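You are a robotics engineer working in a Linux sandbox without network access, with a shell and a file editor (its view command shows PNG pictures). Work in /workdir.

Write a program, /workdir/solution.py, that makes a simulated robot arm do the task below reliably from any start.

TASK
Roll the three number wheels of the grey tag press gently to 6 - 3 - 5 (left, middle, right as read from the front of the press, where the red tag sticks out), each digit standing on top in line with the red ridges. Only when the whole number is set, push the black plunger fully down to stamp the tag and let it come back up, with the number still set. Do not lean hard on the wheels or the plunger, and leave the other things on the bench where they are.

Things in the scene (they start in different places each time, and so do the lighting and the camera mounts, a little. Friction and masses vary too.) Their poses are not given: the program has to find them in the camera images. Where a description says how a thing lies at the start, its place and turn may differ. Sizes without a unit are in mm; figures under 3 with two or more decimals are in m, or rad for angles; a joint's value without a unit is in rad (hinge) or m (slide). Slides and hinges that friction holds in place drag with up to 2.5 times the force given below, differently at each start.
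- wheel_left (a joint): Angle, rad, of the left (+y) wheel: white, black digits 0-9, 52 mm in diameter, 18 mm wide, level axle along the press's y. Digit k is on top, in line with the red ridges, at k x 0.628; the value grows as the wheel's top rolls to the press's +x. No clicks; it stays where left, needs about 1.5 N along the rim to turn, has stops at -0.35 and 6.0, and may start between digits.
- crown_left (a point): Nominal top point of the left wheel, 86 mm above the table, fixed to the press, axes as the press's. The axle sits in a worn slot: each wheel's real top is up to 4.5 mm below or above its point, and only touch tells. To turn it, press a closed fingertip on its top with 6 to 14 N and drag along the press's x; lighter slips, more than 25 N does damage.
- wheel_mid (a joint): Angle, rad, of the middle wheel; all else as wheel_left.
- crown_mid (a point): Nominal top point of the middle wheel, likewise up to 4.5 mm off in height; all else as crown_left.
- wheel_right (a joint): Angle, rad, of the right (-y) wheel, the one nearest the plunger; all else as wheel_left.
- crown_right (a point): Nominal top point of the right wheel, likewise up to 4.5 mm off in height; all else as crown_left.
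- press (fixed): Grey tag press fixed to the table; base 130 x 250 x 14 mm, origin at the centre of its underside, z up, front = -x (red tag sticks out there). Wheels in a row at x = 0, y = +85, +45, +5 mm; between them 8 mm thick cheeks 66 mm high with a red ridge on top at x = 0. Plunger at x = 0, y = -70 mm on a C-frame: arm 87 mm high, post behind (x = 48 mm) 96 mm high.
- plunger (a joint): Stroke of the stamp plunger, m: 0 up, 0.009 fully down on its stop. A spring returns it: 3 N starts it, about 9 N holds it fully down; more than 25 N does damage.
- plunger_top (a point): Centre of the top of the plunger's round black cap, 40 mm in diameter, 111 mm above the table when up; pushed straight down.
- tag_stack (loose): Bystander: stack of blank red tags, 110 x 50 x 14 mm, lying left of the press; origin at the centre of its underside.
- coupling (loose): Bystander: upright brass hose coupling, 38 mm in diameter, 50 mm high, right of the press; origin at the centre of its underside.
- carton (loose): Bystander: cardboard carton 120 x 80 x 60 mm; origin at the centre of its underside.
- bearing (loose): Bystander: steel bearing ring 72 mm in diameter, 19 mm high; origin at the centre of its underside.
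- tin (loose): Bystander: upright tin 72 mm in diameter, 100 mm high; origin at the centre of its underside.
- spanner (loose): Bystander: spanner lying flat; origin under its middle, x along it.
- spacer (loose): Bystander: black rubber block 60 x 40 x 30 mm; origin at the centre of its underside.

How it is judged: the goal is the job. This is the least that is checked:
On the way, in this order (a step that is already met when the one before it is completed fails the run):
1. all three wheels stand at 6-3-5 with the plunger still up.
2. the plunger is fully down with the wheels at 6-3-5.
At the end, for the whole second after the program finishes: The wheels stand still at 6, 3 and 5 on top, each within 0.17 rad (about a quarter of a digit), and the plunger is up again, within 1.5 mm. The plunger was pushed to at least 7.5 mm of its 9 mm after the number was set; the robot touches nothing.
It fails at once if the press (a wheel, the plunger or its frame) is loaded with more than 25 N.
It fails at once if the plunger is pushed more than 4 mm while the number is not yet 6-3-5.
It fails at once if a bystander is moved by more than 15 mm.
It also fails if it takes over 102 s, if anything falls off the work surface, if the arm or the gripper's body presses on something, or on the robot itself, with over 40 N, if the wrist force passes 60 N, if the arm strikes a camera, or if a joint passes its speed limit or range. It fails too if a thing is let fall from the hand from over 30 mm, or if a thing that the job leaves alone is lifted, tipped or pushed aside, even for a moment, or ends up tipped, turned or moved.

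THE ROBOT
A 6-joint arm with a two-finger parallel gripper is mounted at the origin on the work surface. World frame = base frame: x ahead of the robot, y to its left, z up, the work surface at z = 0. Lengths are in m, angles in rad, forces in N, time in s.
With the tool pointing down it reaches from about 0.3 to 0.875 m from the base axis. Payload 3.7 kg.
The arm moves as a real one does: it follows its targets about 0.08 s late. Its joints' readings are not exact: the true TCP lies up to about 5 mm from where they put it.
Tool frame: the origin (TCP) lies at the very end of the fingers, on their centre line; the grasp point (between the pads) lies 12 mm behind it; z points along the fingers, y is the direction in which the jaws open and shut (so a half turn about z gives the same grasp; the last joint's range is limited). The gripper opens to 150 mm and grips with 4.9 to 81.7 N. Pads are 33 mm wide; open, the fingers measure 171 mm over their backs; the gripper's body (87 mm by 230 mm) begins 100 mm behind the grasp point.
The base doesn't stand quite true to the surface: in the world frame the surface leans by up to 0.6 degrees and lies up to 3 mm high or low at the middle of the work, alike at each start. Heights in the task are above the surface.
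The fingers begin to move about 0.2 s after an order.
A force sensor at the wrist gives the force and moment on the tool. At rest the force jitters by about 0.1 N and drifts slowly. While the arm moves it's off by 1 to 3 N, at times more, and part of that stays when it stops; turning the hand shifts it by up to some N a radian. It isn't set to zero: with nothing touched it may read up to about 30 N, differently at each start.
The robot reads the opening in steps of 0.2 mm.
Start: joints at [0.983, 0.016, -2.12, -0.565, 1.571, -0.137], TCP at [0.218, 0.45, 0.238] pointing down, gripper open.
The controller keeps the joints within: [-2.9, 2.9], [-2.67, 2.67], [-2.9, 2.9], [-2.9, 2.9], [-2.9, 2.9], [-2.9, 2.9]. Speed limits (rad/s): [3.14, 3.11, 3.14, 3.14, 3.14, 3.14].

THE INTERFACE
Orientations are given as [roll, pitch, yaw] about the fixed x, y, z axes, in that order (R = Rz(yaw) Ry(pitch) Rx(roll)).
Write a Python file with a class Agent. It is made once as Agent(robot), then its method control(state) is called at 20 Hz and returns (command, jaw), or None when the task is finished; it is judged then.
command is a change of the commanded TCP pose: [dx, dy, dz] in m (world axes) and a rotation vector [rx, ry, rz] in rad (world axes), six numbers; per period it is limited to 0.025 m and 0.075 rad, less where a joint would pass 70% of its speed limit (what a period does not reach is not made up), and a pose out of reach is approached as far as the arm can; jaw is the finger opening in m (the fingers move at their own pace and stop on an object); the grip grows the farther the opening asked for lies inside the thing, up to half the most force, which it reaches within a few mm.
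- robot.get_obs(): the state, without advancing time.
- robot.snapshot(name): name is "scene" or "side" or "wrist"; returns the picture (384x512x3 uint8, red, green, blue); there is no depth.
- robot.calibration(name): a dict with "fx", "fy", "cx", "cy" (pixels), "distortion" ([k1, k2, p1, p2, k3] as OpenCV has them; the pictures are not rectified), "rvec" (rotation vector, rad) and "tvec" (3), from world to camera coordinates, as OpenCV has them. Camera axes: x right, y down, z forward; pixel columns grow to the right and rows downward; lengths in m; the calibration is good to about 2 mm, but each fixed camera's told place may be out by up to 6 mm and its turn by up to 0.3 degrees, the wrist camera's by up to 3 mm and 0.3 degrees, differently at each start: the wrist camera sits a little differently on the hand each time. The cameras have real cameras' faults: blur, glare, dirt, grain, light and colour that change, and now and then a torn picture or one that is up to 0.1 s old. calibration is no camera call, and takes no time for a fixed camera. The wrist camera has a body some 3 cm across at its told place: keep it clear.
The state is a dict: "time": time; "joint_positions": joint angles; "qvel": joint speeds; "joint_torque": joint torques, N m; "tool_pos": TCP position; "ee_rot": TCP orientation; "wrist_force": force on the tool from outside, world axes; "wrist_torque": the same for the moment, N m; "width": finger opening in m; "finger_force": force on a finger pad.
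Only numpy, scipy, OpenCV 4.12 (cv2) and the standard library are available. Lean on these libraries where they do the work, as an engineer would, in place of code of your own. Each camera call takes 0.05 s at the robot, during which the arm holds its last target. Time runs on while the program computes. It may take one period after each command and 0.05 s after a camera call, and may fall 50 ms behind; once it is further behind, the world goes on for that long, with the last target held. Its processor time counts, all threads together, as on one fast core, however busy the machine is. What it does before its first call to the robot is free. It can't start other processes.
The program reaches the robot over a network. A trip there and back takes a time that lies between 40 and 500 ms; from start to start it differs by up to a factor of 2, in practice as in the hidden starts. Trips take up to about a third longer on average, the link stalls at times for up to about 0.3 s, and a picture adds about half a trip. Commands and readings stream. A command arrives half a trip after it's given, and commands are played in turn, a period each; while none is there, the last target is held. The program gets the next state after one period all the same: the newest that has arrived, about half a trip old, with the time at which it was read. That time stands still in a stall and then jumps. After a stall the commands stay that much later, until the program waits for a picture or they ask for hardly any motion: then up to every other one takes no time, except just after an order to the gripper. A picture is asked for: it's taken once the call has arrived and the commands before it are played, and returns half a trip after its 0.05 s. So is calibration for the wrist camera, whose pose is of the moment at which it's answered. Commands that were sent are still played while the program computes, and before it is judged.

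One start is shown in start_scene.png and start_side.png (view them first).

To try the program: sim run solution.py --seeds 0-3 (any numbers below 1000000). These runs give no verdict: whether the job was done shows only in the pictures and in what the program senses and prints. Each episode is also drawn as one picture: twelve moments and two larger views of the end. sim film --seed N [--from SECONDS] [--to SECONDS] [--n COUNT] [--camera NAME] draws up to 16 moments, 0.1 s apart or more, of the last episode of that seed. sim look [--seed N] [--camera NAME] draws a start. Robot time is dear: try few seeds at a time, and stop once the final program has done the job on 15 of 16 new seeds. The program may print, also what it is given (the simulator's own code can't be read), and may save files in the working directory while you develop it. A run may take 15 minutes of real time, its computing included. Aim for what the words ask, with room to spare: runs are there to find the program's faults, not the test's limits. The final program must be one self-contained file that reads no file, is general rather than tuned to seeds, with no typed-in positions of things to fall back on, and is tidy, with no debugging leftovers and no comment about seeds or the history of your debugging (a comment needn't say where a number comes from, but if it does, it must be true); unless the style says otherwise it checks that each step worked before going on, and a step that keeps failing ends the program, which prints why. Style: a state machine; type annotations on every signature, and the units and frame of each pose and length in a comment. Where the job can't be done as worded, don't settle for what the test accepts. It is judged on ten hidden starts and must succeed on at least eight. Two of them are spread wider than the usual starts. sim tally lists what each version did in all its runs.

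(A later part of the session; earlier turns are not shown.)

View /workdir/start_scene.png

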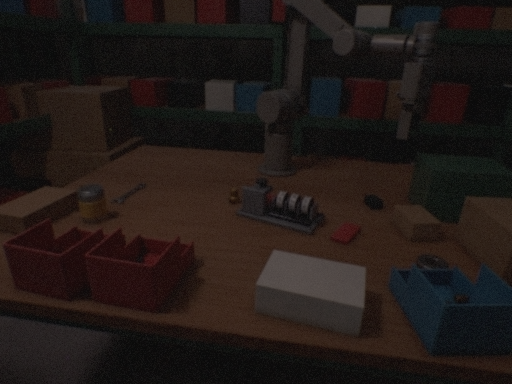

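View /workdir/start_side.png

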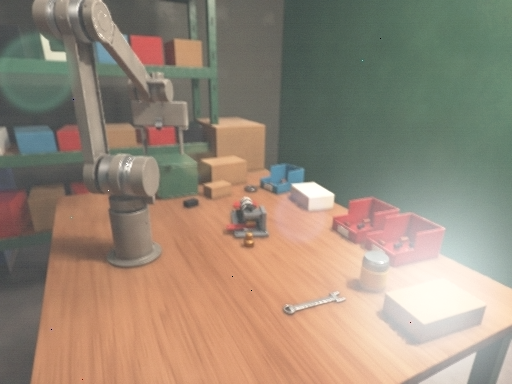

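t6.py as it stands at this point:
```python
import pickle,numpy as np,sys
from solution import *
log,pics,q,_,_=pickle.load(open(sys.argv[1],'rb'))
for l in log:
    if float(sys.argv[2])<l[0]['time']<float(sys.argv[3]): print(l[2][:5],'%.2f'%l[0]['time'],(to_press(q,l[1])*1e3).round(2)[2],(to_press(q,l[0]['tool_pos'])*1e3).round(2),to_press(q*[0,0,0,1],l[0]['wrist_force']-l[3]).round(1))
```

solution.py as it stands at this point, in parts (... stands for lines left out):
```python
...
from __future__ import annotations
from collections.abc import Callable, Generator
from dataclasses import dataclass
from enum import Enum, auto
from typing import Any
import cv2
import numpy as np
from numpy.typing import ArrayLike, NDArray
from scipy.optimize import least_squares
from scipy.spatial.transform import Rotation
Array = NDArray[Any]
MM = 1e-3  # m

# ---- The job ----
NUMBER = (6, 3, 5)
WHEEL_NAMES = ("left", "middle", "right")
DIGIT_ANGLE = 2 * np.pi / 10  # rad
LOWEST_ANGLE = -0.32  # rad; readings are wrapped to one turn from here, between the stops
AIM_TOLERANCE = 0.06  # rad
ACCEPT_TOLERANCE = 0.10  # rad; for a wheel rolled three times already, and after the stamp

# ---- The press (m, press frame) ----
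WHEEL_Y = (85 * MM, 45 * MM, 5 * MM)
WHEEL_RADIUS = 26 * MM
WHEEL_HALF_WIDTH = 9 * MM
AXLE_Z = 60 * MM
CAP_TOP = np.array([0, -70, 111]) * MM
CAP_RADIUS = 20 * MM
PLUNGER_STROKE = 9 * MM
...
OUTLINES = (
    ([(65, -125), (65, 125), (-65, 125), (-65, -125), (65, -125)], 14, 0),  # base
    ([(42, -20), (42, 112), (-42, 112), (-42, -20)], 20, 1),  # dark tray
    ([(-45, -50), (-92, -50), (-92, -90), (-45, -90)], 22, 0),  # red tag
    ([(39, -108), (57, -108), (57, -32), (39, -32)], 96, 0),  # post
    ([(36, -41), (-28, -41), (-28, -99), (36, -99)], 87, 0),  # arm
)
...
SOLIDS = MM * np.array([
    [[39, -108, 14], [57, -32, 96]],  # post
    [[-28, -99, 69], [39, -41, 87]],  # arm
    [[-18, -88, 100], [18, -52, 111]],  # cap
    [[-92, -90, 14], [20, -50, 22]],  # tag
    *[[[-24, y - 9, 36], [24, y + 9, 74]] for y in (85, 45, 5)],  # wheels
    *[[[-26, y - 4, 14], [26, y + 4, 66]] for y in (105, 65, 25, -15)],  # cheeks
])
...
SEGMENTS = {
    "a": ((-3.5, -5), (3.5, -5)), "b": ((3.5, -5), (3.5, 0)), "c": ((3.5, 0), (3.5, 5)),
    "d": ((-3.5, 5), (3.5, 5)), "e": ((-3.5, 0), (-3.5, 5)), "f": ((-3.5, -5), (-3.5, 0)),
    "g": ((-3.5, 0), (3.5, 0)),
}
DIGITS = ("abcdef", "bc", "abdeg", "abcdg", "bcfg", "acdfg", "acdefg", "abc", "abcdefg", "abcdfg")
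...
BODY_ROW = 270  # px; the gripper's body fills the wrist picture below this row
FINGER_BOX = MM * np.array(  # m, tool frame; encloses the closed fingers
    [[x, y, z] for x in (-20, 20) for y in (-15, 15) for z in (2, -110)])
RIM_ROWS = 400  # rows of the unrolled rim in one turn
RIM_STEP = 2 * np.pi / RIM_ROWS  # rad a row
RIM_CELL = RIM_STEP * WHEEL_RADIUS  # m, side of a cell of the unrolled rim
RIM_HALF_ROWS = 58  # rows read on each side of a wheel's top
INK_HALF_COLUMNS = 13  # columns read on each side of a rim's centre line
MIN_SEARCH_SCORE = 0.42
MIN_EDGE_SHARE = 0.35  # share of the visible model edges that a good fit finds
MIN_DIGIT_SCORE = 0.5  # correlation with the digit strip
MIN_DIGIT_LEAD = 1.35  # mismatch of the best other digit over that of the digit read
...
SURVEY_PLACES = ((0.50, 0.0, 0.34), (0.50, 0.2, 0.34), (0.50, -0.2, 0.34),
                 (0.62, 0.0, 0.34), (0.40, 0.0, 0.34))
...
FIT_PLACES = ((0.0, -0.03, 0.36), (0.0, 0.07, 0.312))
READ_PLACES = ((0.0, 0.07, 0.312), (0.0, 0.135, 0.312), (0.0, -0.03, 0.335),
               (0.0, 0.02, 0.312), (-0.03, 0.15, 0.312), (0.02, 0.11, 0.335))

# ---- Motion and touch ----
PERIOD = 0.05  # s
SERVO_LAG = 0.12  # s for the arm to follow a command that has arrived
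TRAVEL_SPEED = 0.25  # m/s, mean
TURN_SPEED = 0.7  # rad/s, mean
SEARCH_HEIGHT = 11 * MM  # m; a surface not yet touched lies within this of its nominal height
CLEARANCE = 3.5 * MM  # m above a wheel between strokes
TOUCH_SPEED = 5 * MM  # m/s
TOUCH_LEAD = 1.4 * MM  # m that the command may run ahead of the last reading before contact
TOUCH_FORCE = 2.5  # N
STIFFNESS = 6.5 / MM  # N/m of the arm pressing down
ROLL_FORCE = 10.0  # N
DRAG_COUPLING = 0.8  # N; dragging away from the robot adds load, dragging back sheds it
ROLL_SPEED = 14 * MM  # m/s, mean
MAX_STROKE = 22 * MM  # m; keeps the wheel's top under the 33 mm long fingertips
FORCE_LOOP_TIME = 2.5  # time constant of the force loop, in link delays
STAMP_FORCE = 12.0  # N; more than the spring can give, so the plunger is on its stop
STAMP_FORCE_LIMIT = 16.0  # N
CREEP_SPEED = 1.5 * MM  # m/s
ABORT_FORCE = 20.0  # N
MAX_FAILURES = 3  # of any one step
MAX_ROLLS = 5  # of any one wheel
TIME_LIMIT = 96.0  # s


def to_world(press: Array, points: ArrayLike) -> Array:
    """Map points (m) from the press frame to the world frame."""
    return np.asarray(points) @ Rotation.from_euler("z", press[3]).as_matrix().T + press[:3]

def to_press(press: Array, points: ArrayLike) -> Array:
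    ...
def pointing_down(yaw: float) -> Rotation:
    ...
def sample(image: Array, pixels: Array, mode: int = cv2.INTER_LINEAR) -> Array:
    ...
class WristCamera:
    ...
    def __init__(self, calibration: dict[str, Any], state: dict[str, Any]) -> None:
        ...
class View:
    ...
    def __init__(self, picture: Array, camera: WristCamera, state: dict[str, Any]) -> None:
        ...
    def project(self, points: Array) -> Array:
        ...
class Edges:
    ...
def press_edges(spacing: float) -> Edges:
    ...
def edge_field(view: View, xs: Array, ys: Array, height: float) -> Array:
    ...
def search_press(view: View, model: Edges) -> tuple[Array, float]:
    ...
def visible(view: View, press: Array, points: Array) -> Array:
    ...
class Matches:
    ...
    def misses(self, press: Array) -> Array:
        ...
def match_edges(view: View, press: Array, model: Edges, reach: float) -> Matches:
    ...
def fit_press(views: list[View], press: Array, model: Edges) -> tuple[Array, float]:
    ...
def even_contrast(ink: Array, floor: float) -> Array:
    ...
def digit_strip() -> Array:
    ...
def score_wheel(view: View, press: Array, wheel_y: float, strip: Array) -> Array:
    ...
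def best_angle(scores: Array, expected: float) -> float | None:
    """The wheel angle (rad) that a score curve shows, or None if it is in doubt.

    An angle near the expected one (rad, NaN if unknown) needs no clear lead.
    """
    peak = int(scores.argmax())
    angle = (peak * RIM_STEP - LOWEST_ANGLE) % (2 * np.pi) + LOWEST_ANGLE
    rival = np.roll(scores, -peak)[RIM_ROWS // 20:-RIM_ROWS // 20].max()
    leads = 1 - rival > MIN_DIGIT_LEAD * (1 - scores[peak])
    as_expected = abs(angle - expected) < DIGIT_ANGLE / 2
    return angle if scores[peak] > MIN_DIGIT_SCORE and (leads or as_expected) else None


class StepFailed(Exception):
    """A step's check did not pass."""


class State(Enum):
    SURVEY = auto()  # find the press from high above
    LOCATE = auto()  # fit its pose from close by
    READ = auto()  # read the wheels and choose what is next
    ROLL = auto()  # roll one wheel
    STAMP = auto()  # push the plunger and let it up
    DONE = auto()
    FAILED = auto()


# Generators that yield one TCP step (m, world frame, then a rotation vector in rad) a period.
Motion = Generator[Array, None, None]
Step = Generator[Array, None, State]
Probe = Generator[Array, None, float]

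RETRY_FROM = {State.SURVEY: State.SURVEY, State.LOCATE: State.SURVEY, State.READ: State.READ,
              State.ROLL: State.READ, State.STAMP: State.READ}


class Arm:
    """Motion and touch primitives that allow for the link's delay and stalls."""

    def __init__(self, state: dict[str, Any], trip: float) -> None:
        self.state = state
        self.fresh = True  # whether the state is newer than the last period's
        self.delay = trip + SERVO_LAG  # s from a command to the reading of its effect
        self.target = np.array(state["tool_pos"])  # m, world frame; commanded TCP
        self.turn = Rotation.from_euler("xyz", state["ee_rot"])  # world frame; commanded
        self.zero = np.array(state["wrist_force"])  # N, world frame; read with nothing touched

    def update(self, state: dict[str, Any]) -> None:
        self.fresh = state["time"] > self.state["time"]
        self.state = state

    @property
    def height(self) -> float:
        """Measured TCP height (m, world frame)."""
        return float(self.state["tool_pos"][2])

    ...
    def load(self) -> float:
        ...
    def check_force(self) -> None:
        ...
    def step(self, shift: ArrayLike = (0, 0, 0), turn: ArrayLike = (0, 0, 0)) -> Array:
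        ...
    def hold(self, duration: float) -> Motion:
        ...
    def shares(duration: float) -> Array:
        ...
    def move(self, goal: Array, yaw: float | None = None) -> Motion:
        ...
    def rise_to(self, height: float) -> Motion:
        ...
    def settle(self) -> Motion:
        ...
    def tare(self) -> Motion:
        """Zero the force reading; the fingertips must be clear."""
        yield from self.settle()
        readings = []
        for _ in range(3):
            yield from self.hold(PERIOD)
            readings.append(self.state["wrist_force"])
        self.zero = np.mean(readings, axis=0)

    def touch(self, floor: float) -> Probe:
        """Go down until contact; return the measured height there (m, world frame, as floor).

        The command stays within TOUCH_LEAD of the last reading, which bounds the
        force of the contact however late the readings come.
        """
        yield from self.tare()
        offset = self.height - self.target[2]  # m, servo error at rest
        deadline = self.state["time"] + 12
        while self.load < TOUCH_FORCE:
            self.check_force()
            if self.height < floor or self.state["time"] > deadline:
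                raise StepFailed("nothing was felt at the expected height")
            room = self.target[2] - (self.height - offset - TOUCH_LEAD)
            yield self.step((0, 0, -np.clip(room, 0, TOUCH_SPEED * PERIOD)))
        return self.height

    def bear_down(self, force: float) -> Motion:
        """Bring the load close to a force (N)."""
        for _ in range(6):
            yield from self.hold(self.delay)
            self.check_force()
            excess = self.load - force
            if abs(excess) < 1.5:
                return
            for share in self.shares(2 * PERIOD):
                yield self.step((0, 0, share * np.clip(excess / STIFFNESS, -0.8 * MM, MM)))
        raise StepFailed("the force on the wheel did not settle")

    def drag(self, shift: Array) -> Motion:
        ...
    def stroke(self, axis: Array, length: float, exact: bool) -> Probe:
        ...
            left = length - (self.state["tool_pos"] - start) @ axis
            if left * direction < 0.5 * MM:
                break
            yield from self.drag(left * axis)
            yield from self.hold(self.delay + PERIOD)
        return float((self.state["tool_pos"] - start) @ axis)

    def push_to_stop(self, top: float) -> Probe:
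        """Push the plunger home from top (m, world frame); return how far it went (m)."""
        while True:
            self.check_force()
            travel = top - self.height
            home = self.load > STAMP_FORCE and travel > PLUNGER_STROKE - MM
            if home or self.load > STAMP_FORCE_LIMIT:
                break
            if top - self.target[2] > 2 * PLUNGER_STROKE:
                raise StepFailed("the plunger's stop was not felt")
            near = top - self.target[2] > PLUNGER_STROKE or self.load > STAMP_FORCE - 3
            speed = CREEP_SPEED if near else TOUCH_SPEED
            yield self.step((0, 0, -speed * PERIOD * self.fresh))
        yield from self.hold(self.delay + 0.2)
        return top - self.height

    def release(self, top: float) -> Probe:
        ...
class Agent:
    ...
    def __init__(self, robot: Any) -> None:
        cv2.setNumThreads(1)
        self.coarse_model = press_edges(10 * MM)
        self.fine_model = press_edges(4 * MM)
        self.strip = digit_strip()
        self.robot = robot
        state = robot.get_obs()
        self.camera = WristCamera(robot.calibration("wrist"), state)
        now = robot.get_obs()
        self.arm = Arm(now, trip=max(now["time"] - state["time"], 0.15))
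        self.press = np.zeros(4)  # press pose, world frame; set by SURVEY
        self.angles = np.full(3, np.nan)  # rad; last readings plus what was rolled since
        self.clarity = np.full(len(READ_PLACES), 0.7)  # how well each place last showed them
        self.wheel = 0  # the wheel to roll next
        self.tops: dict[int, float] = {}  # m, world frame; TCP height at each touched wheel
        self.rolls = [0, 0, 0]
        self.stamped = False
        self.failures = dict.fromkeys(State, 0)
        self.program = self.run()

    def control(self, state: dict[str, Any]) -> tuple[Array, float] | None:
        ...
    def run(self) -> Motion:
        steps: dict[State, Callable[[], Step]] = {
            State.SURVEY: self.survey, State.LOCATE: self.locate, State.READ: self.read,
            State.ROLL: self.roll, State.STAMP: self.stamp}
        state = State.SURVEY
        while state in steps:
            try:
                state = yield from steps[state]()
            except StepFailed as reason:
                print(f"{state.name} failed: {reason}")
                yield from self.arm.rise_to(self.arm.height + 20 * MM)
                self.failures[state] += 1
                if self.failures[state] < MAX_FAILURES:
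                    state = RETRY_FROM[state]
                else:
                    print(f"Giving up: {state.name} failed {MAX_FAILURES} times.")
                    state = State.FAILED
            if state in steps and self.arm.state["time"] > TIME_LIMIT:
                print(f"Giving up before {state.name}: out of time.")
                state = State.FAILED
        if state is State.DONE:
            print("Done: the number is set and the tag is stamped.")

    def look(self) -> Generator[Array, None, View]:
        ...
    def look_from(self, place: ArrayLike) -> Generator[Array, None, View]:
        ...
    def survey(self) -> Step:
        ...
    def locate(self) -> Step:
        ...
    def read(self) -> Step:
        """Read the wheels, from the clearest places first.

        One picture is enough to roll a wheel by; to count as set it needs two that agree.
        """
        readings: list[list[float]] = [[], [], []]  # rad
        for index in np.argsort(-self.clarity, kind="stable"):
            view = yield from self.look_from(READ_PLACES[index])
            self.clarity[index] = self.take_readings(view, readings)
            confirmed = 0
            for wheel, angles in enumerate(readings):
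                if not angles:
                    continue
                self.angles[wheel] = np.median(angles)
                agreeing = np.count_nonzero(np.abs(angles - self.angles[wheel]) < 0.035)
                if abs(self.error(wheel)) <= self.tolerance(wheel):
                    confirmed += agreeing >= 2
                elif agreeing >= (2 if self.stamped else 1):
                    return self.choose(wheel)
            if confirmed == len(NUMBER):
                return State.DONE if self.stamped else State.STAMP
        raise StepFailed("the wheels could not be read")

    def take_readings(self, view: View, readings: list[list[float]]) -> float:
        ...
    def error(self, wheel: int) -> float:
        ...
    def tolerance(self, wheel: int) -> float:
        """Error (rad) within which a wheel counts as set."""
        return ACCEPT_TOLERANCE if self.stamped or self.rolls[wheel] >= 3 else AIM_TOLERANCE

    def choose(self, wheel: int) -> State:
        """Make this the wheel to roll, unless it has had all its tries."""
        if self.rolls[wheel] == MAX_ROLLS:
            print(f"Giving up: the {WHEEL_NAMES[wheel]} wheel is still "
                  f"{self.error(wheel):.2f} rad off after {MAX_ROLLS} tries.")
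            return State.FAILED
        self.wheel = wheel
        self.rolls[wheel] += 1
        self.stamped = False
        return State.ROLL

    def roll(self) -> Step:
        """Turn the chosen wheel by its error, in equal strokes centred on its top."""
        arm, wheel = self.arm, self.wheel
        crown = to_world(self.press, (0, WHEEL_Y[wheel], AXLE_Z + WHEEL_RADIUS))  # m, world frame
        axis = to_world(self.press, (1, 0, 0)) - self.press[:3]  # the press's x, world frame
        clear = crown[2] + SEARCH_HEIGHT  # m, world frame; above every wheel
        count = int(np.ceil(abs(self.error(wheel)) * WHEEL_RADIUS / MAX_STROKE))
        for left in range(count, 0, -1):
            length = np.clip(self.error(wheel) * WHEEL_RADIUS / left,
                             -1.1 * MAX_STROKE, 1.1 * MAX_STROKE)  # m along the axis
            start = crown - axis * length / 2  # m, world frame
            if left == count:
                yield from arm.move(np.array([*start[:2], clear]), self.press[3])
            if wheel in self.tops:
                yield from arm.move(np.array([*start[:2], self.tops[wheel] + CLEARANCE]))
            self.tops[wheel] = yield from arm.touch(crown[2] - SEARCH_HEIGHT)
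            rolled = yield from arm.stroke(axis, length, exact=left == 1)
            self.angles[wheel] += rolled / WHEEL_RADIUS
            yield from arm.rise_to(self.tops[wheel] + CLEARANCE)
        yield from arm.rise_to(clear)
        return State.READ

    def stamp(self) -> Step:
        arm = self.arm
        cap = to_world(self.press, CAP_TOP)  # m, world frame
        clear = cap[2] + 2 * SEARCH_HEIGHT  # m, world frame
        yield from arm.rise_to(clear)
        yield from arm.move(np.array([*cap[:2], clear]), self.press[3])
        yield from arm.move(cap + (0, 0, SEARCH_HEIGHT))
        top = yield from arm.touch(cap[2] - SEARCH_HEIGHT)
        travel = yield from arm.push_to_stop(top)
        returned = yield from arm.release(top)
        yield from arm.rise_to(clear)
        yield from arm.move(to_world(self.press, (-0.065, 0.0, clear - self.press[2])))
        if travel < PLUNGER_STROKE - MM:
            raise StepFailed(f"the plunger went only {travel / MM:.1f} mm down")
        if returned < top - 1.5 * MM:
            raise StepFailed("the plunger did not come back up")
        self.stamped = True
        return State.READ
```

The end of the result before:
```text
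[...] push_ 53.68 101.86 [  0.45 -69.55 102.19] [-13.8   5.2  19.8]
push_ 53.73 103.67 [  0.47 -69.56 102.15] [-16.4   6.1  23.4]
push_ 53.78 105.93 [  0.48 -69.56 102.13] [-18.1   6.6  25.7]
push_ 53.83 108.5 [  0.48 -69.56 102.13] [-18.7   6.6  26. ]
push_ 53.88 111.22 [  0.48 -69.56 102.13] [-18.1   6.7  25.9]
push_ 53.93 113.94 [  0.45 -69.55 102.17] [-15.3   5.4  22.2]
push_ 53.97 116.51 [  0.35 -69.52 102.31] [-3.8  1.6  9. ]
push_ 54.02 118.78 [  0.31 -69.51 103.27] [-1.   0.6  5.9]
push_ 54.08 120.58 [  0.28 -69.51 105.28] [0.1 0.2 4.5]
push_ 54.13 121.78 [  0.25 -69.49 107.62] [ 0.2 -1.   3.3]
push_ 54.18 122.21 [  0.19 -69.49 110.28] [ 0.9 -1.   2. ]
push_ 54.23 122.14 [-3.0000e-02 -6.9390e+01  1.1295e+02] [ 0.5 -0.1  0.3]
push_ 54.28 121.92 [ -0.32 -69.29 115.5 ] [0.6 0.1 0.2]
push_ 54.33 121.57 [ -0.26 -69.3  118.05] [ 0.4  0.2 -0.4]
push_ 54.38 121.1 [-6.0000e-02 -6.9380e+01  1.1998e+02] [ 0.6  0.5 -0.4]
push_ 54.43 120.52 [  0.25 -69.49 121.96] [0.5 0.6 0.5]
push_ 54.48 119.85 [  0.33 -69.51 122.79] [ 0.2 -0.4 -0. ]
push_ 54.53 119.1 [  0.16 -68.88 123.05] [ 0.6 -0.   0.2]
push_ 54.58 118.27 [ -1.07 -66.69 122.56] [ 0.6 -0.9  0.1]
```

```bash
cd /workdir; python3 - <<'E'
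s=open('solution.py').read()
def rep(a,b):
    global s
    assert s.count(a)==1,a
    s=s.replace(a,b)
rep("SEARCH_HEIGHT = 11 * MM  # m; a surface not yet touched lies within this of its nominal height\nCLEARANCE = 3.5 * MM",
"WHEEL_SEARCH = 10 * MM  # m; a wheel's top lies within this of its height by the camera\nCAP_SEARCH = 7 * MM  # m; likewise the cap\nCLEARANCE = 2.5 * MM")
rep("STIFFNESS = 6.5 / MM  # N/m of the arm pressing down","STIFFNESS = 6.5 / MM  # N/m of the arm pressing on a wheel\nSIDE_STIFFNESS = 4.0 / MM  # N/m of the arm pushed sideways at the fingertips")
rep("ROLL_SPEED = 14","ROLL_SPEED = 17")
rep('''STAMP_FORCE = 12.0  # N; more than the spring can give, so the plunger is on its stop
STAMP_FORCE_LIMIT = 16.0  # N
CREEP_SPEED = 1.5 * MM  # m/s
''','''CREEP_FROM = 7.8 * MM  # m of commanded plunger travel; the stiff stop is met slowly
CREEP_LEAD = 0.25 * MM  # m crept in one link delay
STOP_RISE = 3.0  # N above the load at CREEP_FROM: more than the spring adds, so it is the stop
STAMP_FORCE = (9.5, 13.0)  # N; least and most load at which the push ends
''')
rep("TIME_LIMIT = 96.0  # s","HURRY_TIME = 78.0  # s\nTIME_LIMIT = 97.0  # s")
rep("ACCEPT_TOLERANCE = 0.10  # rad; for a wheel rolled three times already, and after the stamp","ACCEPT_TOLERANCE = 0.10  # rad; after three rolls of a wheel, HURRY_TIME or the stamp")
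rep('''        return ACCEPT_TOLERANCE if self.stamped or self.rolls[wheel] >= 3 else AIM_TOLERANCE
''','''        lenient = self.stamped or self.rolls[wheel] >= 3 or self.arm.time > HURRY_TIME
        return ACCEPT_TOLERANCE if lenient else AIM_TOLERANCE
''')
rep('''    @property
    def height(''','''    @property
    def time(self) -> float:
        """Time (s) of the newest reading."""
        return float(self.state["time"])

    @property
    def height(''')
a=s.index("    def touch("); b=s.index("    def bear_down(")
s=s[:a]+'''    def touch(self, floor: float) -> Probe:
        """Go down until contact; return the TCP height where it began (m, world frame, as floor).

        The command stays within TOUCH_LEAD of the last reading, which bounds the
        force of the contact however late the readings come.
        """
        yield from self.tare()
        deadline = self.time + 12
        heights, loads = [self.height], [0.0]
        while loads[-1] < TOUCH_FORCE:
            self.check_force()
            if self.height < floor or self.time > deadline:
                raise StepFailed("nothing was felt at the expected height")
            room = self.target[2] - (self.height - self.sag - TOUCH_LEAD)
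            yield self.step((0, 0, -np.clip(room, 0, TOUCH_SPEED * PERIOD)))
            heights.append(self.height)
            loads.append(self.load)
        return heights[last_before_step(np.array(loads))]

'''+s[b:]
rep('''        self.zero = np.mean(readings, axis=0)
''','''        self.zero = np.mean(readings, axis=0)
        self.offset = self.height - self.target[2]
''')
s=s.replace("self.height - self.sag","self.height - self.offset")
rep('''read with nothing touched
''','''read with nothing touched
        self.offset = 0.0  # m by which the measured TCP rests above the commanded one
''')
rep('''class StepFailed(''','''def last_before_step(values: Array) -> int:
    """Index of the last value before the rise that best splits a series into two levels."""
    before = np.arange(1, len(values))
    shortfall = -np.cumsum(values - values.mean())[:-1]
    return int(np.argmax(shortfall / np.sqrt(before * (len(values) - before))))


class StepFailed(''')
a=s.index("    def push_to_stop("); b=s.index("class Agent")
s=s[:a]+'''    def give_way(self) -> Array:
        """Level shift (m, world frame) for one period that eases the sideways force."""
        force = np.clip(self.state["wrist_force"] - self.zero, -5, 5) * (1, 1, 0)
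        return self.fresh * force * PERIOD / (SIDE_STIFFNESS * FORCE_LOOP_TIME * self.delay)

    def push_to_stop(self, top: float) -> Probe:
        """Push the plunger home from top (m, world frame); return how far it went (m)."""
        start = top - self.offset  # m, world frame; commanded height at the top
        least, most = STAMP_FORCE
        while start - self.target[2] < CREEP_FROM and self.load < most:
            yield self.step(self.give_way() - (0, 0, TOUCH_SPEED * PERIOD * self.fresh))
        yield from self.hold(self.delay)
        at_stop = np.clip(self.load + STOP_RISE, least, most)  # N
        creep = CREEP_LEAD * PERIOD / self.delay  # m a period
        while self.load < (at_stop if top - self.height > PLUNGER_STROKE - MM else most):
            self.check_force()
            if start - self.target[2] > PLUNGER_STROKE + 5 * MM:
                raise StepFailed("the plunger's stop was not felt")
            yield self.step(self.give_way() - (0, 0, creep * self.fresh))
        yield from self.hold(self.delay + 0.1)
        return top - self.height

    def release(self, top: float) -> Probe:
        """Rise past top; return the height at which contact ended (both m, world frame)."""
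        readings = []
        while self.target[2] < top + 5 * MM:
            readings.append((self.height, self.load))
            yield self.step(self.give_way() + (0, 0, 2 * TOUCH_SPEED * PERIOD * self.fresh))
        for _ in range(int(self.delay / PERIOD)):
            readings.append((self.height, self.load))
            yield from self.hold(PERIOD)
        free = np.median([load for _, load in readings[-3:]])  # N
        return max((height for height, load in readings if load > free + 0.8), default=-np.inf)


'''+s[b:]
s=s.replace('self.arm.state["time"]','self.arm.time')
rep("clear = crown[2] + SEARCH_HEIGHT","clear = crown[2] + WHEEL_SEARCH")
rep("crown[2] - SEARCH_HEIGHT","crown[2] - WHEEL_SEARCH")
rep("cap[2] + 2 * SEARCH_HEIGHT","cap[2] + 15 * MM")
rep("cap + (0, 0, SEARCH_HEIGHT)","cap + (0, 0, CAP_SEARCH)")
rep("cap[2] - SEARCH_HEIGHT","cap[2] - CAP_SEARCH - 3 * MM")
rep('''kind="stable"):
''','''kind="stable"):
            if self.arm.time > TIME_LIMIT:
                break
''')
# slip learning
rep('''        count = int(np.ceil(abs(self.error(wheel)) * WHEEL_RADIUS / MAX_STROKE))
''','''        lever = WHEEL_RADIUS / self.traction()  # m of drag a rad
        count = int(np.ceil(abs(self.error(wheel)) * lever / MAX_STROKE))
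''')
rep("self.error(wheel) * WHEEL_RADIUS / left,","self.error(wheel) * lever / left,")
rep('''            rolled = yield from arm.stroke(axis, length, exact=left == 1)
            self.angles[wheel] += rolled / WHEEL_RADIUS
''','''            dragged = yield from arm.stroke(axis, length, exact=left == 1)
            self.dragged[wheel] += dragged
            self.angles[wheel] += dragged / lever
''')
rep('''        self.wheel = wheel
''','''        if not self.rolls[wheel]:
            self.first_angles[wheel] = self.angles[wheel]
        self.wheel = wheel
''')
rep('''    def roll(self)''','''    def traction(self) -> float:
        """Share of the fingertips' travel that the rims have followed so far."""
        turned = np.nansum(np.abs(self.angles - self.first_angles)) * WHEEL_RADIUS  # m
        prior = 5 * MM  # m of travel without slip, which steadies the ratio at first
        return float(np.clip((turned + prior) / (np.abs(self.dragged).sum() + prior), 0.7, 1.05))

    def roll(self)''')
rep('''        self.rolls = [0, 0, 0]
''','''        self.first_angles = np.full(3, np.nan)  # rad; each wheel's angle before it was rolled
        self.dragged = np.zeros(3)  # m along the press's x that each wheel was dragged
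        self.rolls = [0, 0, 0]
''')
open('solution.py','w').write(s)
E
cat solution.py wrap.py > dev.py; sim run dev.py --seeds 0-2
```

```text
seed 0: ran (58.54 s, 0.35 s of it while the program computed)
  peaks (forces smoothed over 0.04 s; joint_speed as a share of its limit): {'wrist_N': 12.95, 'joint_speed': 0.27}
  printed:
    delay 0.27
       search [ 0.529 -0.074  0.     0.   ] 0.74
       read 3.30?(0.43 1.13) 4.78 (0.69 1.69) 4.92 (0.85 2.51)
       touch t=8.8 dt=4.4 load -0.8..3.4 end 3.4 83.88 
       stroke t=13.2 dt=2.2 load 4.6..10.4 end 9.3 -13.57 -14.5
       touch t=16.5 dt=1.6 load -0.5..2.8 end 2.8 83.96 
       stroke t=18.0 dt=2.9 load 4.3..11.0 end 9.4 -15.4 -15.4
       read 3.33 (0.81 2.31) 2.98 (0.84 2.84) 4.95 (0.86 2.82)
       touch t=24.4 dt=3.7 load -0.4..3.7 end 3.7 87.35 
       stroke t=28.1 dt=2.3 load 4.2..11.2 end 10.6 22.28 21.8
       touch t=31.4 dt=1.8 load -0.6..3.4 end 3.4 87.42 
       stroke t=33.2 dt=2.1 load 5.4..11.7 end 10.6 21.58 21.4
       read 6.03 (0.82 1.52) 2.98 (0.84 2.85) 4.95 (0.86 2.82)
       read 6.00?(0.42 1.11) 2.98 (0.52 1.21) 4.97 (0.55 1.36)
       read 6.00 (0.50 1.15) 2.95 (0.53 1.22) 4.95 (0.63 1.44)
       touch t=43.0 dt=3.2 load -0.5..2.7 end 2.7 110.55 
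       push_to_stop t=46.2 dt=4.4 load 2.5..11.9 end 11.6 9.27 
       release t=50.6 dt=2.0 load -0.5..11.7 end 0.1 110.42 
       read 6.03 (0.83 1.46) 2.98 (0.83 2.75) 4.95 (0.87 3.05)
       read 6.05 (0.83 1.71) 2.98 (0.87 3.31) 5.00 (0.85 2.63)
    Done: the number is set and the tag is stamped.
    d/r53557.pkl [ 0.5281 -0.0741 -0.001  -0.0306] [1, 1, 0] [-0.024, 0.016, 0.016]
seed 1: ran (82.48 s, 0.39 s of it while the program computed)
  peaks (forces smoothed over 0.04 s; joint_speed as a share of its limit): {'wrist_N': 13.02, 'joint_speed': 0.27}
  printed:
    delay 0.27
       search [0.49  0.16  0.    0.471] 0.59
       read 4.30 (0.85 2.68) 4.95 (0.88 3.03) 2.98 (0.88 3.63)
       touch t=8.1 dt=2.5 load -0.8..4.8 end 4.8 87.69 
       stroke t=10.6 dt=2.0 load 4.0..11.8 end 11.4 13.7 13.9
       touch t=13.6 dt=1.4 load -0.6..2.9 end 2.9 87.83 
       stroke t=15.0 dt=1.7 load 5.3..11.1 end 9.8 14.12 14.1
       read 5.80 (0.87 1.83) 4.95 (0.88 3.04) 2.95 (0.87 3.41)
       touch t=20.3 dt=1.4 load -0.6..3.5 end 3.5 87.77 
       stroke t=21.7 dt=1.1 load 5.3..11.0 end 8.8 3.56 3.6
       read 6.00 (0.86 1.71) 4.95 (0.88 2.89) 2.95 (0.87 3.45)
       touch t=25.9 dt=2.4 load -0.6..5.6 end 5.6 88.93 
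       stroke t=28.3 dt=2.4 load 6.8..10.6 end 8.6 -15.98 -17.7
       touch t=31.7 dt=1.2 load -0.3..2.8 end 2.8 89.12 
       stroke t=33.0 dt=3.1 load 6.1..10.5 end 9.4 -19.3 -19.4
       read 6.00 (0.86 1.68) 2.77 (0.88 2.65) 2.98 (0.87 3.26)
       touch t=39.6 dt=1.4 load -0.1..2.8 end 2.8 89.16 
       stroke t=41.0 dt=1.4 load 6.3..12.2 end 9.8 3.63 3.9
       read 6.00 (0.86 1.68) 2.92 (0.85 2.82) 2.95 (0.87 3.30)
       touch t=45.5 dt=2.8 load -0.4..3.0 end 3.0 85.82 
       stroke t=48.4 dt=2.3 load 5.6..11.7 end 10.1 17.04 17.3
       touch t=51.7 dt=1.4 load -0.2..2.7 end 2.7 85.86 
       stroke t=53.1 dt=2.2 load 3.8..12.5 end 10.7 17.09 17.6
       read 6.00 (0.86 1.67) 2.92 (0.85 2.83) 4.80 (0.90 3.55)
       touch t=59.1 dt=1.4 load -0.6..3.9 end 3.9 85.74 
       stroke t=60.5 dt=1.1 load 6.3..10.5 end 8.6 3.41 3.5
       read 6.00 (0.86 1.62) 2.95 (0.85 2.67) 5.00 (0.89 3.28)
       read 6.00 (0.83 1.76) 2.92 (0.88 3.26) 4.97 (0.89 3.49)
       touch t=67.6 dt=2.9 load -0.5..2.6 end 2.6 110.95 
       push_to_stop t=70.5 dt=4.6 load 2.6..10.9 end 10.8 9.3 
       release t=75.1 dt=1.9 load -0.7..11.1 end 0.1 110.68 
       read 6.00 (0.86 1.64) 2.92 (0.86 2.88) 5.00 (0.88 3.14)
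       read 6.00 (0.82 1.68) 2.92 (0.88 3.24) 4.97 (0.89 3.52)
    Done: the number is set and the tag is stamped.
    d/r51042.pkl [ 0.4928  0.1635 -0.0005  0.4533] [2, 2, 2] [-0.0, 0.047, 0.008]
seed 2: ran (53.72 s, 0.23 s of it while the program computed)
  peaks (forces smoothed over 0.04 s; joint_speed as a share of its limit): {'wrist_N': 11.51, 'joint_speed': 0.27}
  printed:
    delay 0.27
       search [ 0.568 -0.08   0.    -0.314] 0.73
       read 4.38 (0.82 2.24) 5.00 (0.88 3.09) 5.05 (0.88 3.00)
       touch t=8.7 dt=2.5 load -0.9..3.6 end 3.6 89.2 
       stroke t=11.2 dt=2.0 load 5.5..10.9 end 9.7 13.45 13.3
       touch t=14.2 dt=1.5 load -0.1..3.2 end 3.2 89.2 
       stroke t=15.7 dt=1.6 load 5.4..10.7 end 9.7 13.14 13.1
       read 6.05 (0.85 1.57) 5.00 (0.87 2.89) 5.05 (0.87 2.94)
       touch t=20.7 dt=3.3 load -0.4..3.7 end 3.7 85.25 
       stroke t=23.9 dt=2.3 load 3.7..11.0 end 9.5 -15.16 -15.9
       touch t=27.3 dt=1.5 load -0.4..3.6 end 3.6 85.27 
       stroke t=28.8 dt=3.0 load 4.3..11.4 end 9.6 -16.74 -16.7
       read 6.05 (0.84 1.52) 2.98 (0.87 3.38) 5.05 (0.87 2.93)
       read 6.05 (0.84 1.63) 2.98 (0.89 3.90) 5.05 (0.91 3.67)
       touch t=37.9 dt=3.2 load -0.7..2.6 end 2.6 110.8 
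       push_to_stop t=41.1 dt=4.9 load 2.7..11.2 end 11.1 9.29 
       release t=46.0 dt=1.9 load -0.4..11.0 end 0.2 110.38 
       read 6.05 (0.84 1.64) 2.98 (0.89 3.90) 5.05 (0.91 3.70)
       read 6.05 (0.84 1.53) 2.98 (0.87 3.27) 5.08 (0.87 2.91)
    Done: the number is set and the tag is stamped.
    d/r49700.pkl [ 0.5676 -0.0783 -0.0012 -0.299 ] [1, 1, 0] [-0.031, 0.016, -0.039]
seed 0 drawn, picture: /workdir/pics/film_15_0.png
seed 1 drawn, picture: /workdir/pics/film_15_1.png
seed 2 drawn, picture: /workdir/pics/film_15_2.png
3 run
```

```bash
cd /workdir; python3 t6.py d/r51042.pkl 48.2 51.3; echo;  python3 t6.py d/r51042.pkl 28.2 31
```

View /workdir/pics/film_15_1.png

```bash
cd /workdir; sim film --seed 1 --from 48.5 --to 51.5 --n 6 --camera wrist
```

```text
touch 48.24 85.04 [-8.18  5.32 86.85] [0.3 0.1 0.2]
touch 48.28 84.84 [-8.18  5.33 86.65] [0.4 0.  0.1]
touch 48.34 84.59 [-8.18  5.32 86.36] [ 0.2 -0.   0.5]
strok 48.38 84.59 [-8.12  5.3  86.22] [-1.1  0.6  3. ]
strok 48.45 84.59 [-7.9   5.23 86.15] [-2.3  0.4  5.6]
strok 48.49 84.59 [-7.76  5.18 86.12] [-1.1  0.5  5.7]
strok 48.54 84.59 [-7.55  5.13 86.08] [-1.1  1.1  7. ]
strok 48.59 84.59 [-7.39  5.08 86.04] [-1.4  1.1  8.7]
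strok 48.64 84.59 [-7.3   5.05 86.05] [-1.4  0.8  7.9]
strok 48.69 84.47 [-7.28  5.05 86.05] [-1.3  1.2  7.6]
strok 48.74 84.35 [-7.28  5.05 86.05] [-1.2  1.1  7.3]
strok 48.79 84.35 [-7.28  5.05 86.05] [-1.1  0.9  7.5]
strok 48.84 84.35 [-7.28  5.05 86.06] [-1.2  1.   7.5]
strok 48.89 84.35 [-7.27  5.05 86.06] [-1.3  1.1  7.2]
strok 48.94 84.35 [-7.21  5.03 86.04] [-1.7  1.1  8.2]
strok 48.99 84.35 [-7.13  5.01 86.02] [-1.7  1.4  8.9]
strok 49.04 84.35 [-7.09  5.   86.02] [-1.6  0.8  9.1]
strok 49.09 84.33 [-7.08  4.99 86.02] [-1.6  1.2  9. ]
strok 49.14 84.32 [-7.08  4.99 86.03] [-1.6  1.1  8.6]
strok 49.19 84.3 [-7.07  4.99 86.03] [-1.4  1.   8.4]
strok 49.24 84.28 [-7.07  4.99 86.03] [-1.4  1.1  8.3]
strok 49.29 84.26 [-7.07  4.98 86.03] [-1.3  1.1  8.3]
strok 49.34 84.26 [-7.07  4.98 86.  ] [-1.6  1.1  9.5]
strok 49.39 84.28 [-7.02  4.99 85.95] [-2.5  1.  11.7]
strok 49.44 84.29 [-6.79  4.96 85.95] [-3.5  1.3 11.4]
strok 49.49 84.3 [-6.32  4.92 85.98] [-3.5  1.1 10.3]
strok 49.54 84.3 [-5.72  4.89 85.97] [-3.7  0.7 10.7]
strok 49.59 84.31 [-4.99  4.87 85.98] [-3.8  1.2 10.5]
strok 49.64 84.31 [-4.19  4.85 85.99] [-4.   0.4 10.3]
strok 49.69 84.31 [-3.33  4.85 86.  ] [-3.3  0.4 10. ]
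strok 49.74 84.32 [-2.42  4.84 86.01] [-3.5 -0.  10.4]
strok 49.79 84.32 [-1.45  4.84 86.02] [-3.3  0.6 10. ]
strok 49.84 84.32 [-0.45  4.84 86.02] [-2.8  0.2 10. ]
strok 49.89 84.32 [ 0.58  4.85 86.03] [-3.   0.5  9.9]
strok 49.94 84.32 [ 1.59  4.85 86.04] [-3.1  0.5  9.9]
strok 49.99 84.31 [ 2.6   4.84 86.05] [-3.  -0.   9.5]
strok 50.03 84.31 [ 3.42  4.84 86.05] [-2.5  0.4  9.6]
strok 50.09 84.3 [ 4.52  4.84 86.05] [-2.4 -0.1  9.8]
strok 50.14 84.3 [ 5.39  4.84 86.05] [-2.8  0.  10.1]
strok 50.19 84.3 [ 6.22  4.84 86.05] [-3.1  0.   9.7]
strok 50.24 84.29 [ 6.95  4.84 86.05] [-2.6 -0.2  9.4]
strok 50.29 84.29 [ 7.59  4.84 86.05] [-3.1  0.4  9.9]
strok 50.34 84.29 [ 8.11  4.84 86.05] [-2.9  0.2  9.6]
strok 50.40 84.29 [ 8.57  4.84 86.05] [-2.9 -0.  10.4]
strok 50.44 84.29 [ 8.77  4.84 86.05] [-3.2  0.1 10.3]
strok 50.49 84.29 [ 8.9   4.84 86.05] [-2.7  0.  10.3]
strok 50.54 84.29 [ 8.92  4.84 86.05] [-2.9  0.2 10.1]
strok 50.59 84.29 [ 8.92  4.84 86.05] [-3.2 -0.1 10.2]
 50.64 84.45 [ 8.92  4.84 86.05] [-2.8  0.3 10.1]
 50.70 84.87 [ 8.92  4.85 86.05] [-2.8 -0.1 10.5]
 50.74 85.48 [ 8.92  4.84 86.05] [-2.9 -0.  10.2]
 50.79 86.2 [ 8.92  4.84 86.05] [-2.9  0.3 10.1]
 50.84 86.96 [ 8.91  4.84 86.04] [-2.8 -0.1 10.5]
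 50.89 87.68 [ 8.91  4.85 86.02] [-2.3  0.  11.6]
 50.94 88.28 [ 8.88  4.85 86.04] [-1.8 -0.  10.7]
 50.98 88.7 [ 8.76  4.88 86.14] [ 0.8 -0.7  5.7]
 51.04 88.86 [ 8.27  5.03 86.24] [ 1.1 -0.1  1.6]
 51.09 88.86 [ 7.55  5.22 86.31] [0.5 0.5 0.1]
 51.14 88.86 [ 7.07  5.34 86.67] [-0.2  0.3 -0.5]
 51.19 88.86 [ 7.09  5.36 87.42] [ 0.5  0.3 -0.1]
 51.24 88.86 [ 7.39  5.32 88.23] [ 0.1  0.2 -0.3]
 51.29 88.86 [ 7.64  5.27 88.83] [ 0.7  0.6 -0.1]

touch 28.23 88.01 [ 9.32 45.29 89.63] [ 0.4 -0.1  0.3]
touch 28.27 87.84 [ 9.35 45.29 89.47] [-0.4  0.   2.1]
strok 28.32 87.84 [ 9.47 45.27 89.36] [-2.8  0.3  5.6]
strok 28.38 87.84 [ 9.56 45.26 89.33] [-3.2  0.6  6.8]
strok 28.43 87.84 [ 9.7  45.25 89.33] [-3.7  0.8  7.7]
strok 28.47 87.84 [ 9.84 45.24 89.31] [-3.2  1.   8.5]
strok 28.52 87.84 [ 9.98 45.25 89.3 ] [-3.3  1.   9. ]
strok 28.57 87.84 [10.03 45.25 89.31] [-3.3  0.7  8.9]
strok 28.62 87.67 [10.03 45.26 89.31] [-3.3  0.7  8.5]
strok 28.68 87.49 [10.03 45.25 89.31] [-3.3  0.8  8.7]
strok 28.73 87.49 [10.03 45.26 89.31] [-3.7  0.9  8.6]
strok 28.77 87.49 [10.03 45.26 89.31] [-3.6  0.6  8.5]
strok 28.82 87.49 [10.06 45.24 89.31] [-3.3  0.9  8.5]
strok 28.88 87.49 [10.18 45.24 89.29] [-3.4  1.3  9.6]
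strok 28.93 87.49 [10.29 45.23 89.28] [-3.4  1.5 10.3]
strok 28.98 87.49 [10.34 45.23 89.28] [-3.2  1.4 10.2]
strok 29.03 87.5 [10.34 45.24 89.28] [-3.3  1.5 10.5]
strok 29.07 87.5 [10.35 45.23 89.29] [-3.5  1.4 10.4]
strok 29.12 87.5 [10.35 45.23 89.28] [-3.2  1.6 10.2]
strok 29.18 87.51 [10.35 45.23 89.29] [-3.6  1.6 10.4]
strok 29.23 87.51 [10.34 45.23 89.28] [-3.4  1.8 10.2]
strok 29.27 87.51 [10.33 45.23 89.28] [-2.8  1.6 10.3]
strok 29.32 87.51 [10.27 45.24 89.28] [-1.9  1.1 10.1]
strok 29.38 87.52 [10.2  45.26 89.28] [ 0.1  1.4 10.6]
strok 29.43 87.51 [10.09 45.28 89.31] [2.3 0.5 9.4]
strok 29.48 87.48 [ 9.78 45.32 89.36] [3.6 0.1 7.3]
strok 29.52 87.46 [ 9.19 45.39 89.35] [ 3.7 -1.2  7.6]
strok 29.57 87.43 [ 8.42 45.41 89.35] [ 4.1 -1.8  7.7]
strok 29.62 87.4 [ 7.53 45.42 89.35] [ 3.9 -2.   7.4]
strok 29.67 87.37 [ 6.75 45.42 89.35] [ 4.3 -2.   7.5]
strok 29.73 87.35 [ 5.61 45.42 89.34] [ 3.8 -1.7  7.7]
strok 29.77 87.32 [ 4.6  45.41 89.33] [ 3.1 -1.4  7.8]
strok 29.82 87.29 [ 3.75 45.41 89.34] [ 3.6 -1.7  7.5]
strok 29.88 87.27 [ 2.53 45.41 89.34] [ 3.8 -1.7  8. ]
strok 29.93 87.25 [ 1.49 45.4  89.33] [ 3.6 -1.9  8.4]
strok 29.98 87.23 [ 0.46 45.4  89.32] [ 3.8 -1.5  8.1]
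strok 30.02 87.21 [-0.55 45.41 89.31] [ 3.6 -2.   8.3]
strok 30.07 87.2 [-1.52 45.4  89.31] [ 3.9 -1.9  8.7]
strok 30.12 87.18 [-2.44 45.4  89.3 ] [ 3.9 -1.4  8.5]
strok 30.18 87.16 [-3.3 45.4 89.3] [ 3.7 -1.2  8.3]
strok 30.23 87.14 [-4.08 45.4  89.3 ] [ 3.9 -1.7  8.4]
strok 30.28 87.13 [-4.89 45.4  89.3 ] [ 3.7 -1.6  8.5]
strok 30.32 87.13 [-5.37 45.4  89.29] [ 3.7 -1.4  8.5]
strok 30.38 87.13 [-5.86 45.39 89.29] [ 4.  -1.5  8.9]
strok 30.43 87.13 [-6.21 45.39 89.28] [ 4.1 -1.9  8.7]
strok 30.48 87.13 [-6.42 45.4  89.28] [ 4.1 -1.3  9.1]
strok 30.52 87.13 [-6.51 45.39 89.28] [ 3.9 -1.4  8.8]
strok 30.57 87.13 [-6.51 45.39 89.29] [ 4.  -1.4  8.7]
strok 30.63 87.13 [-6.51 45.39 89.28] [ 4.1 -1.6  8.8]
 30.68 87.29 [-6.51 45.39 89.28] [ 4.  -1.4  8.6]
 30.73 87.74 [-6.51 45.39 89.29] [ 3.9 -1.5  8.8]
 30.77 88.38 [-6.51 45.4  89.28] [ 3.8 -1.2  8.7]
 30.82 89.14 [-6.51 45.39 89.28] [ 4.1 -1.1  8.6]
 30.88 89.95 [-6.52 45.4  89.3 ] [ 3.9 -1.2  7.9]
 30.93 90.71 [-6.57 45.41 89.39] [ 4.2 -1.3  3.9]
 30.98 91.36 [-6.96 45.47 89.41] [ 3.7 -1.7  3.3]
```

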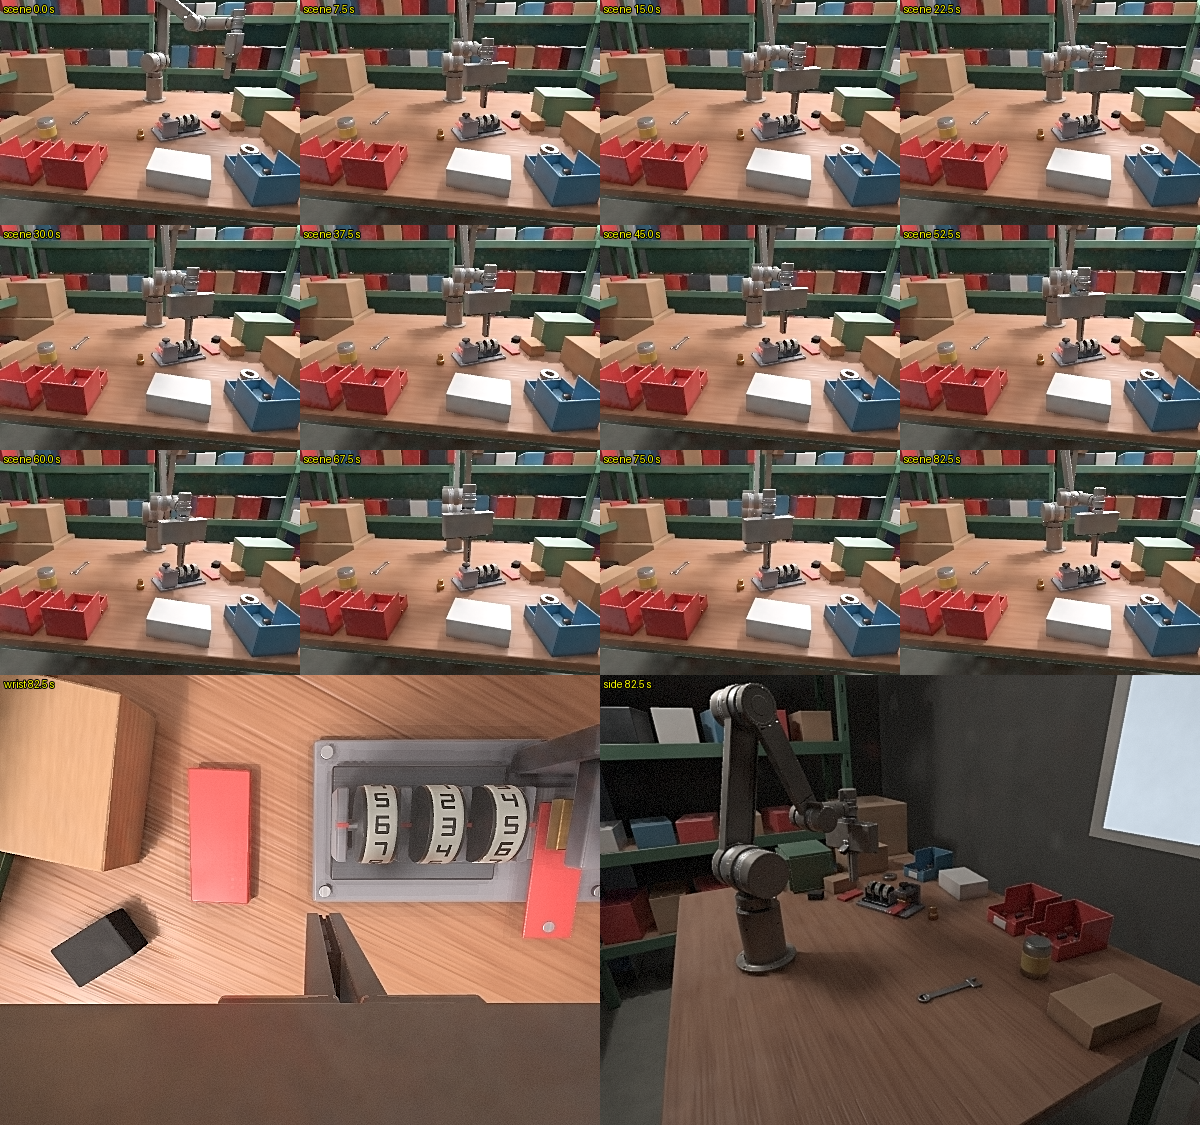

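```text
picture: /workdir/pics/part_0_1.png
```

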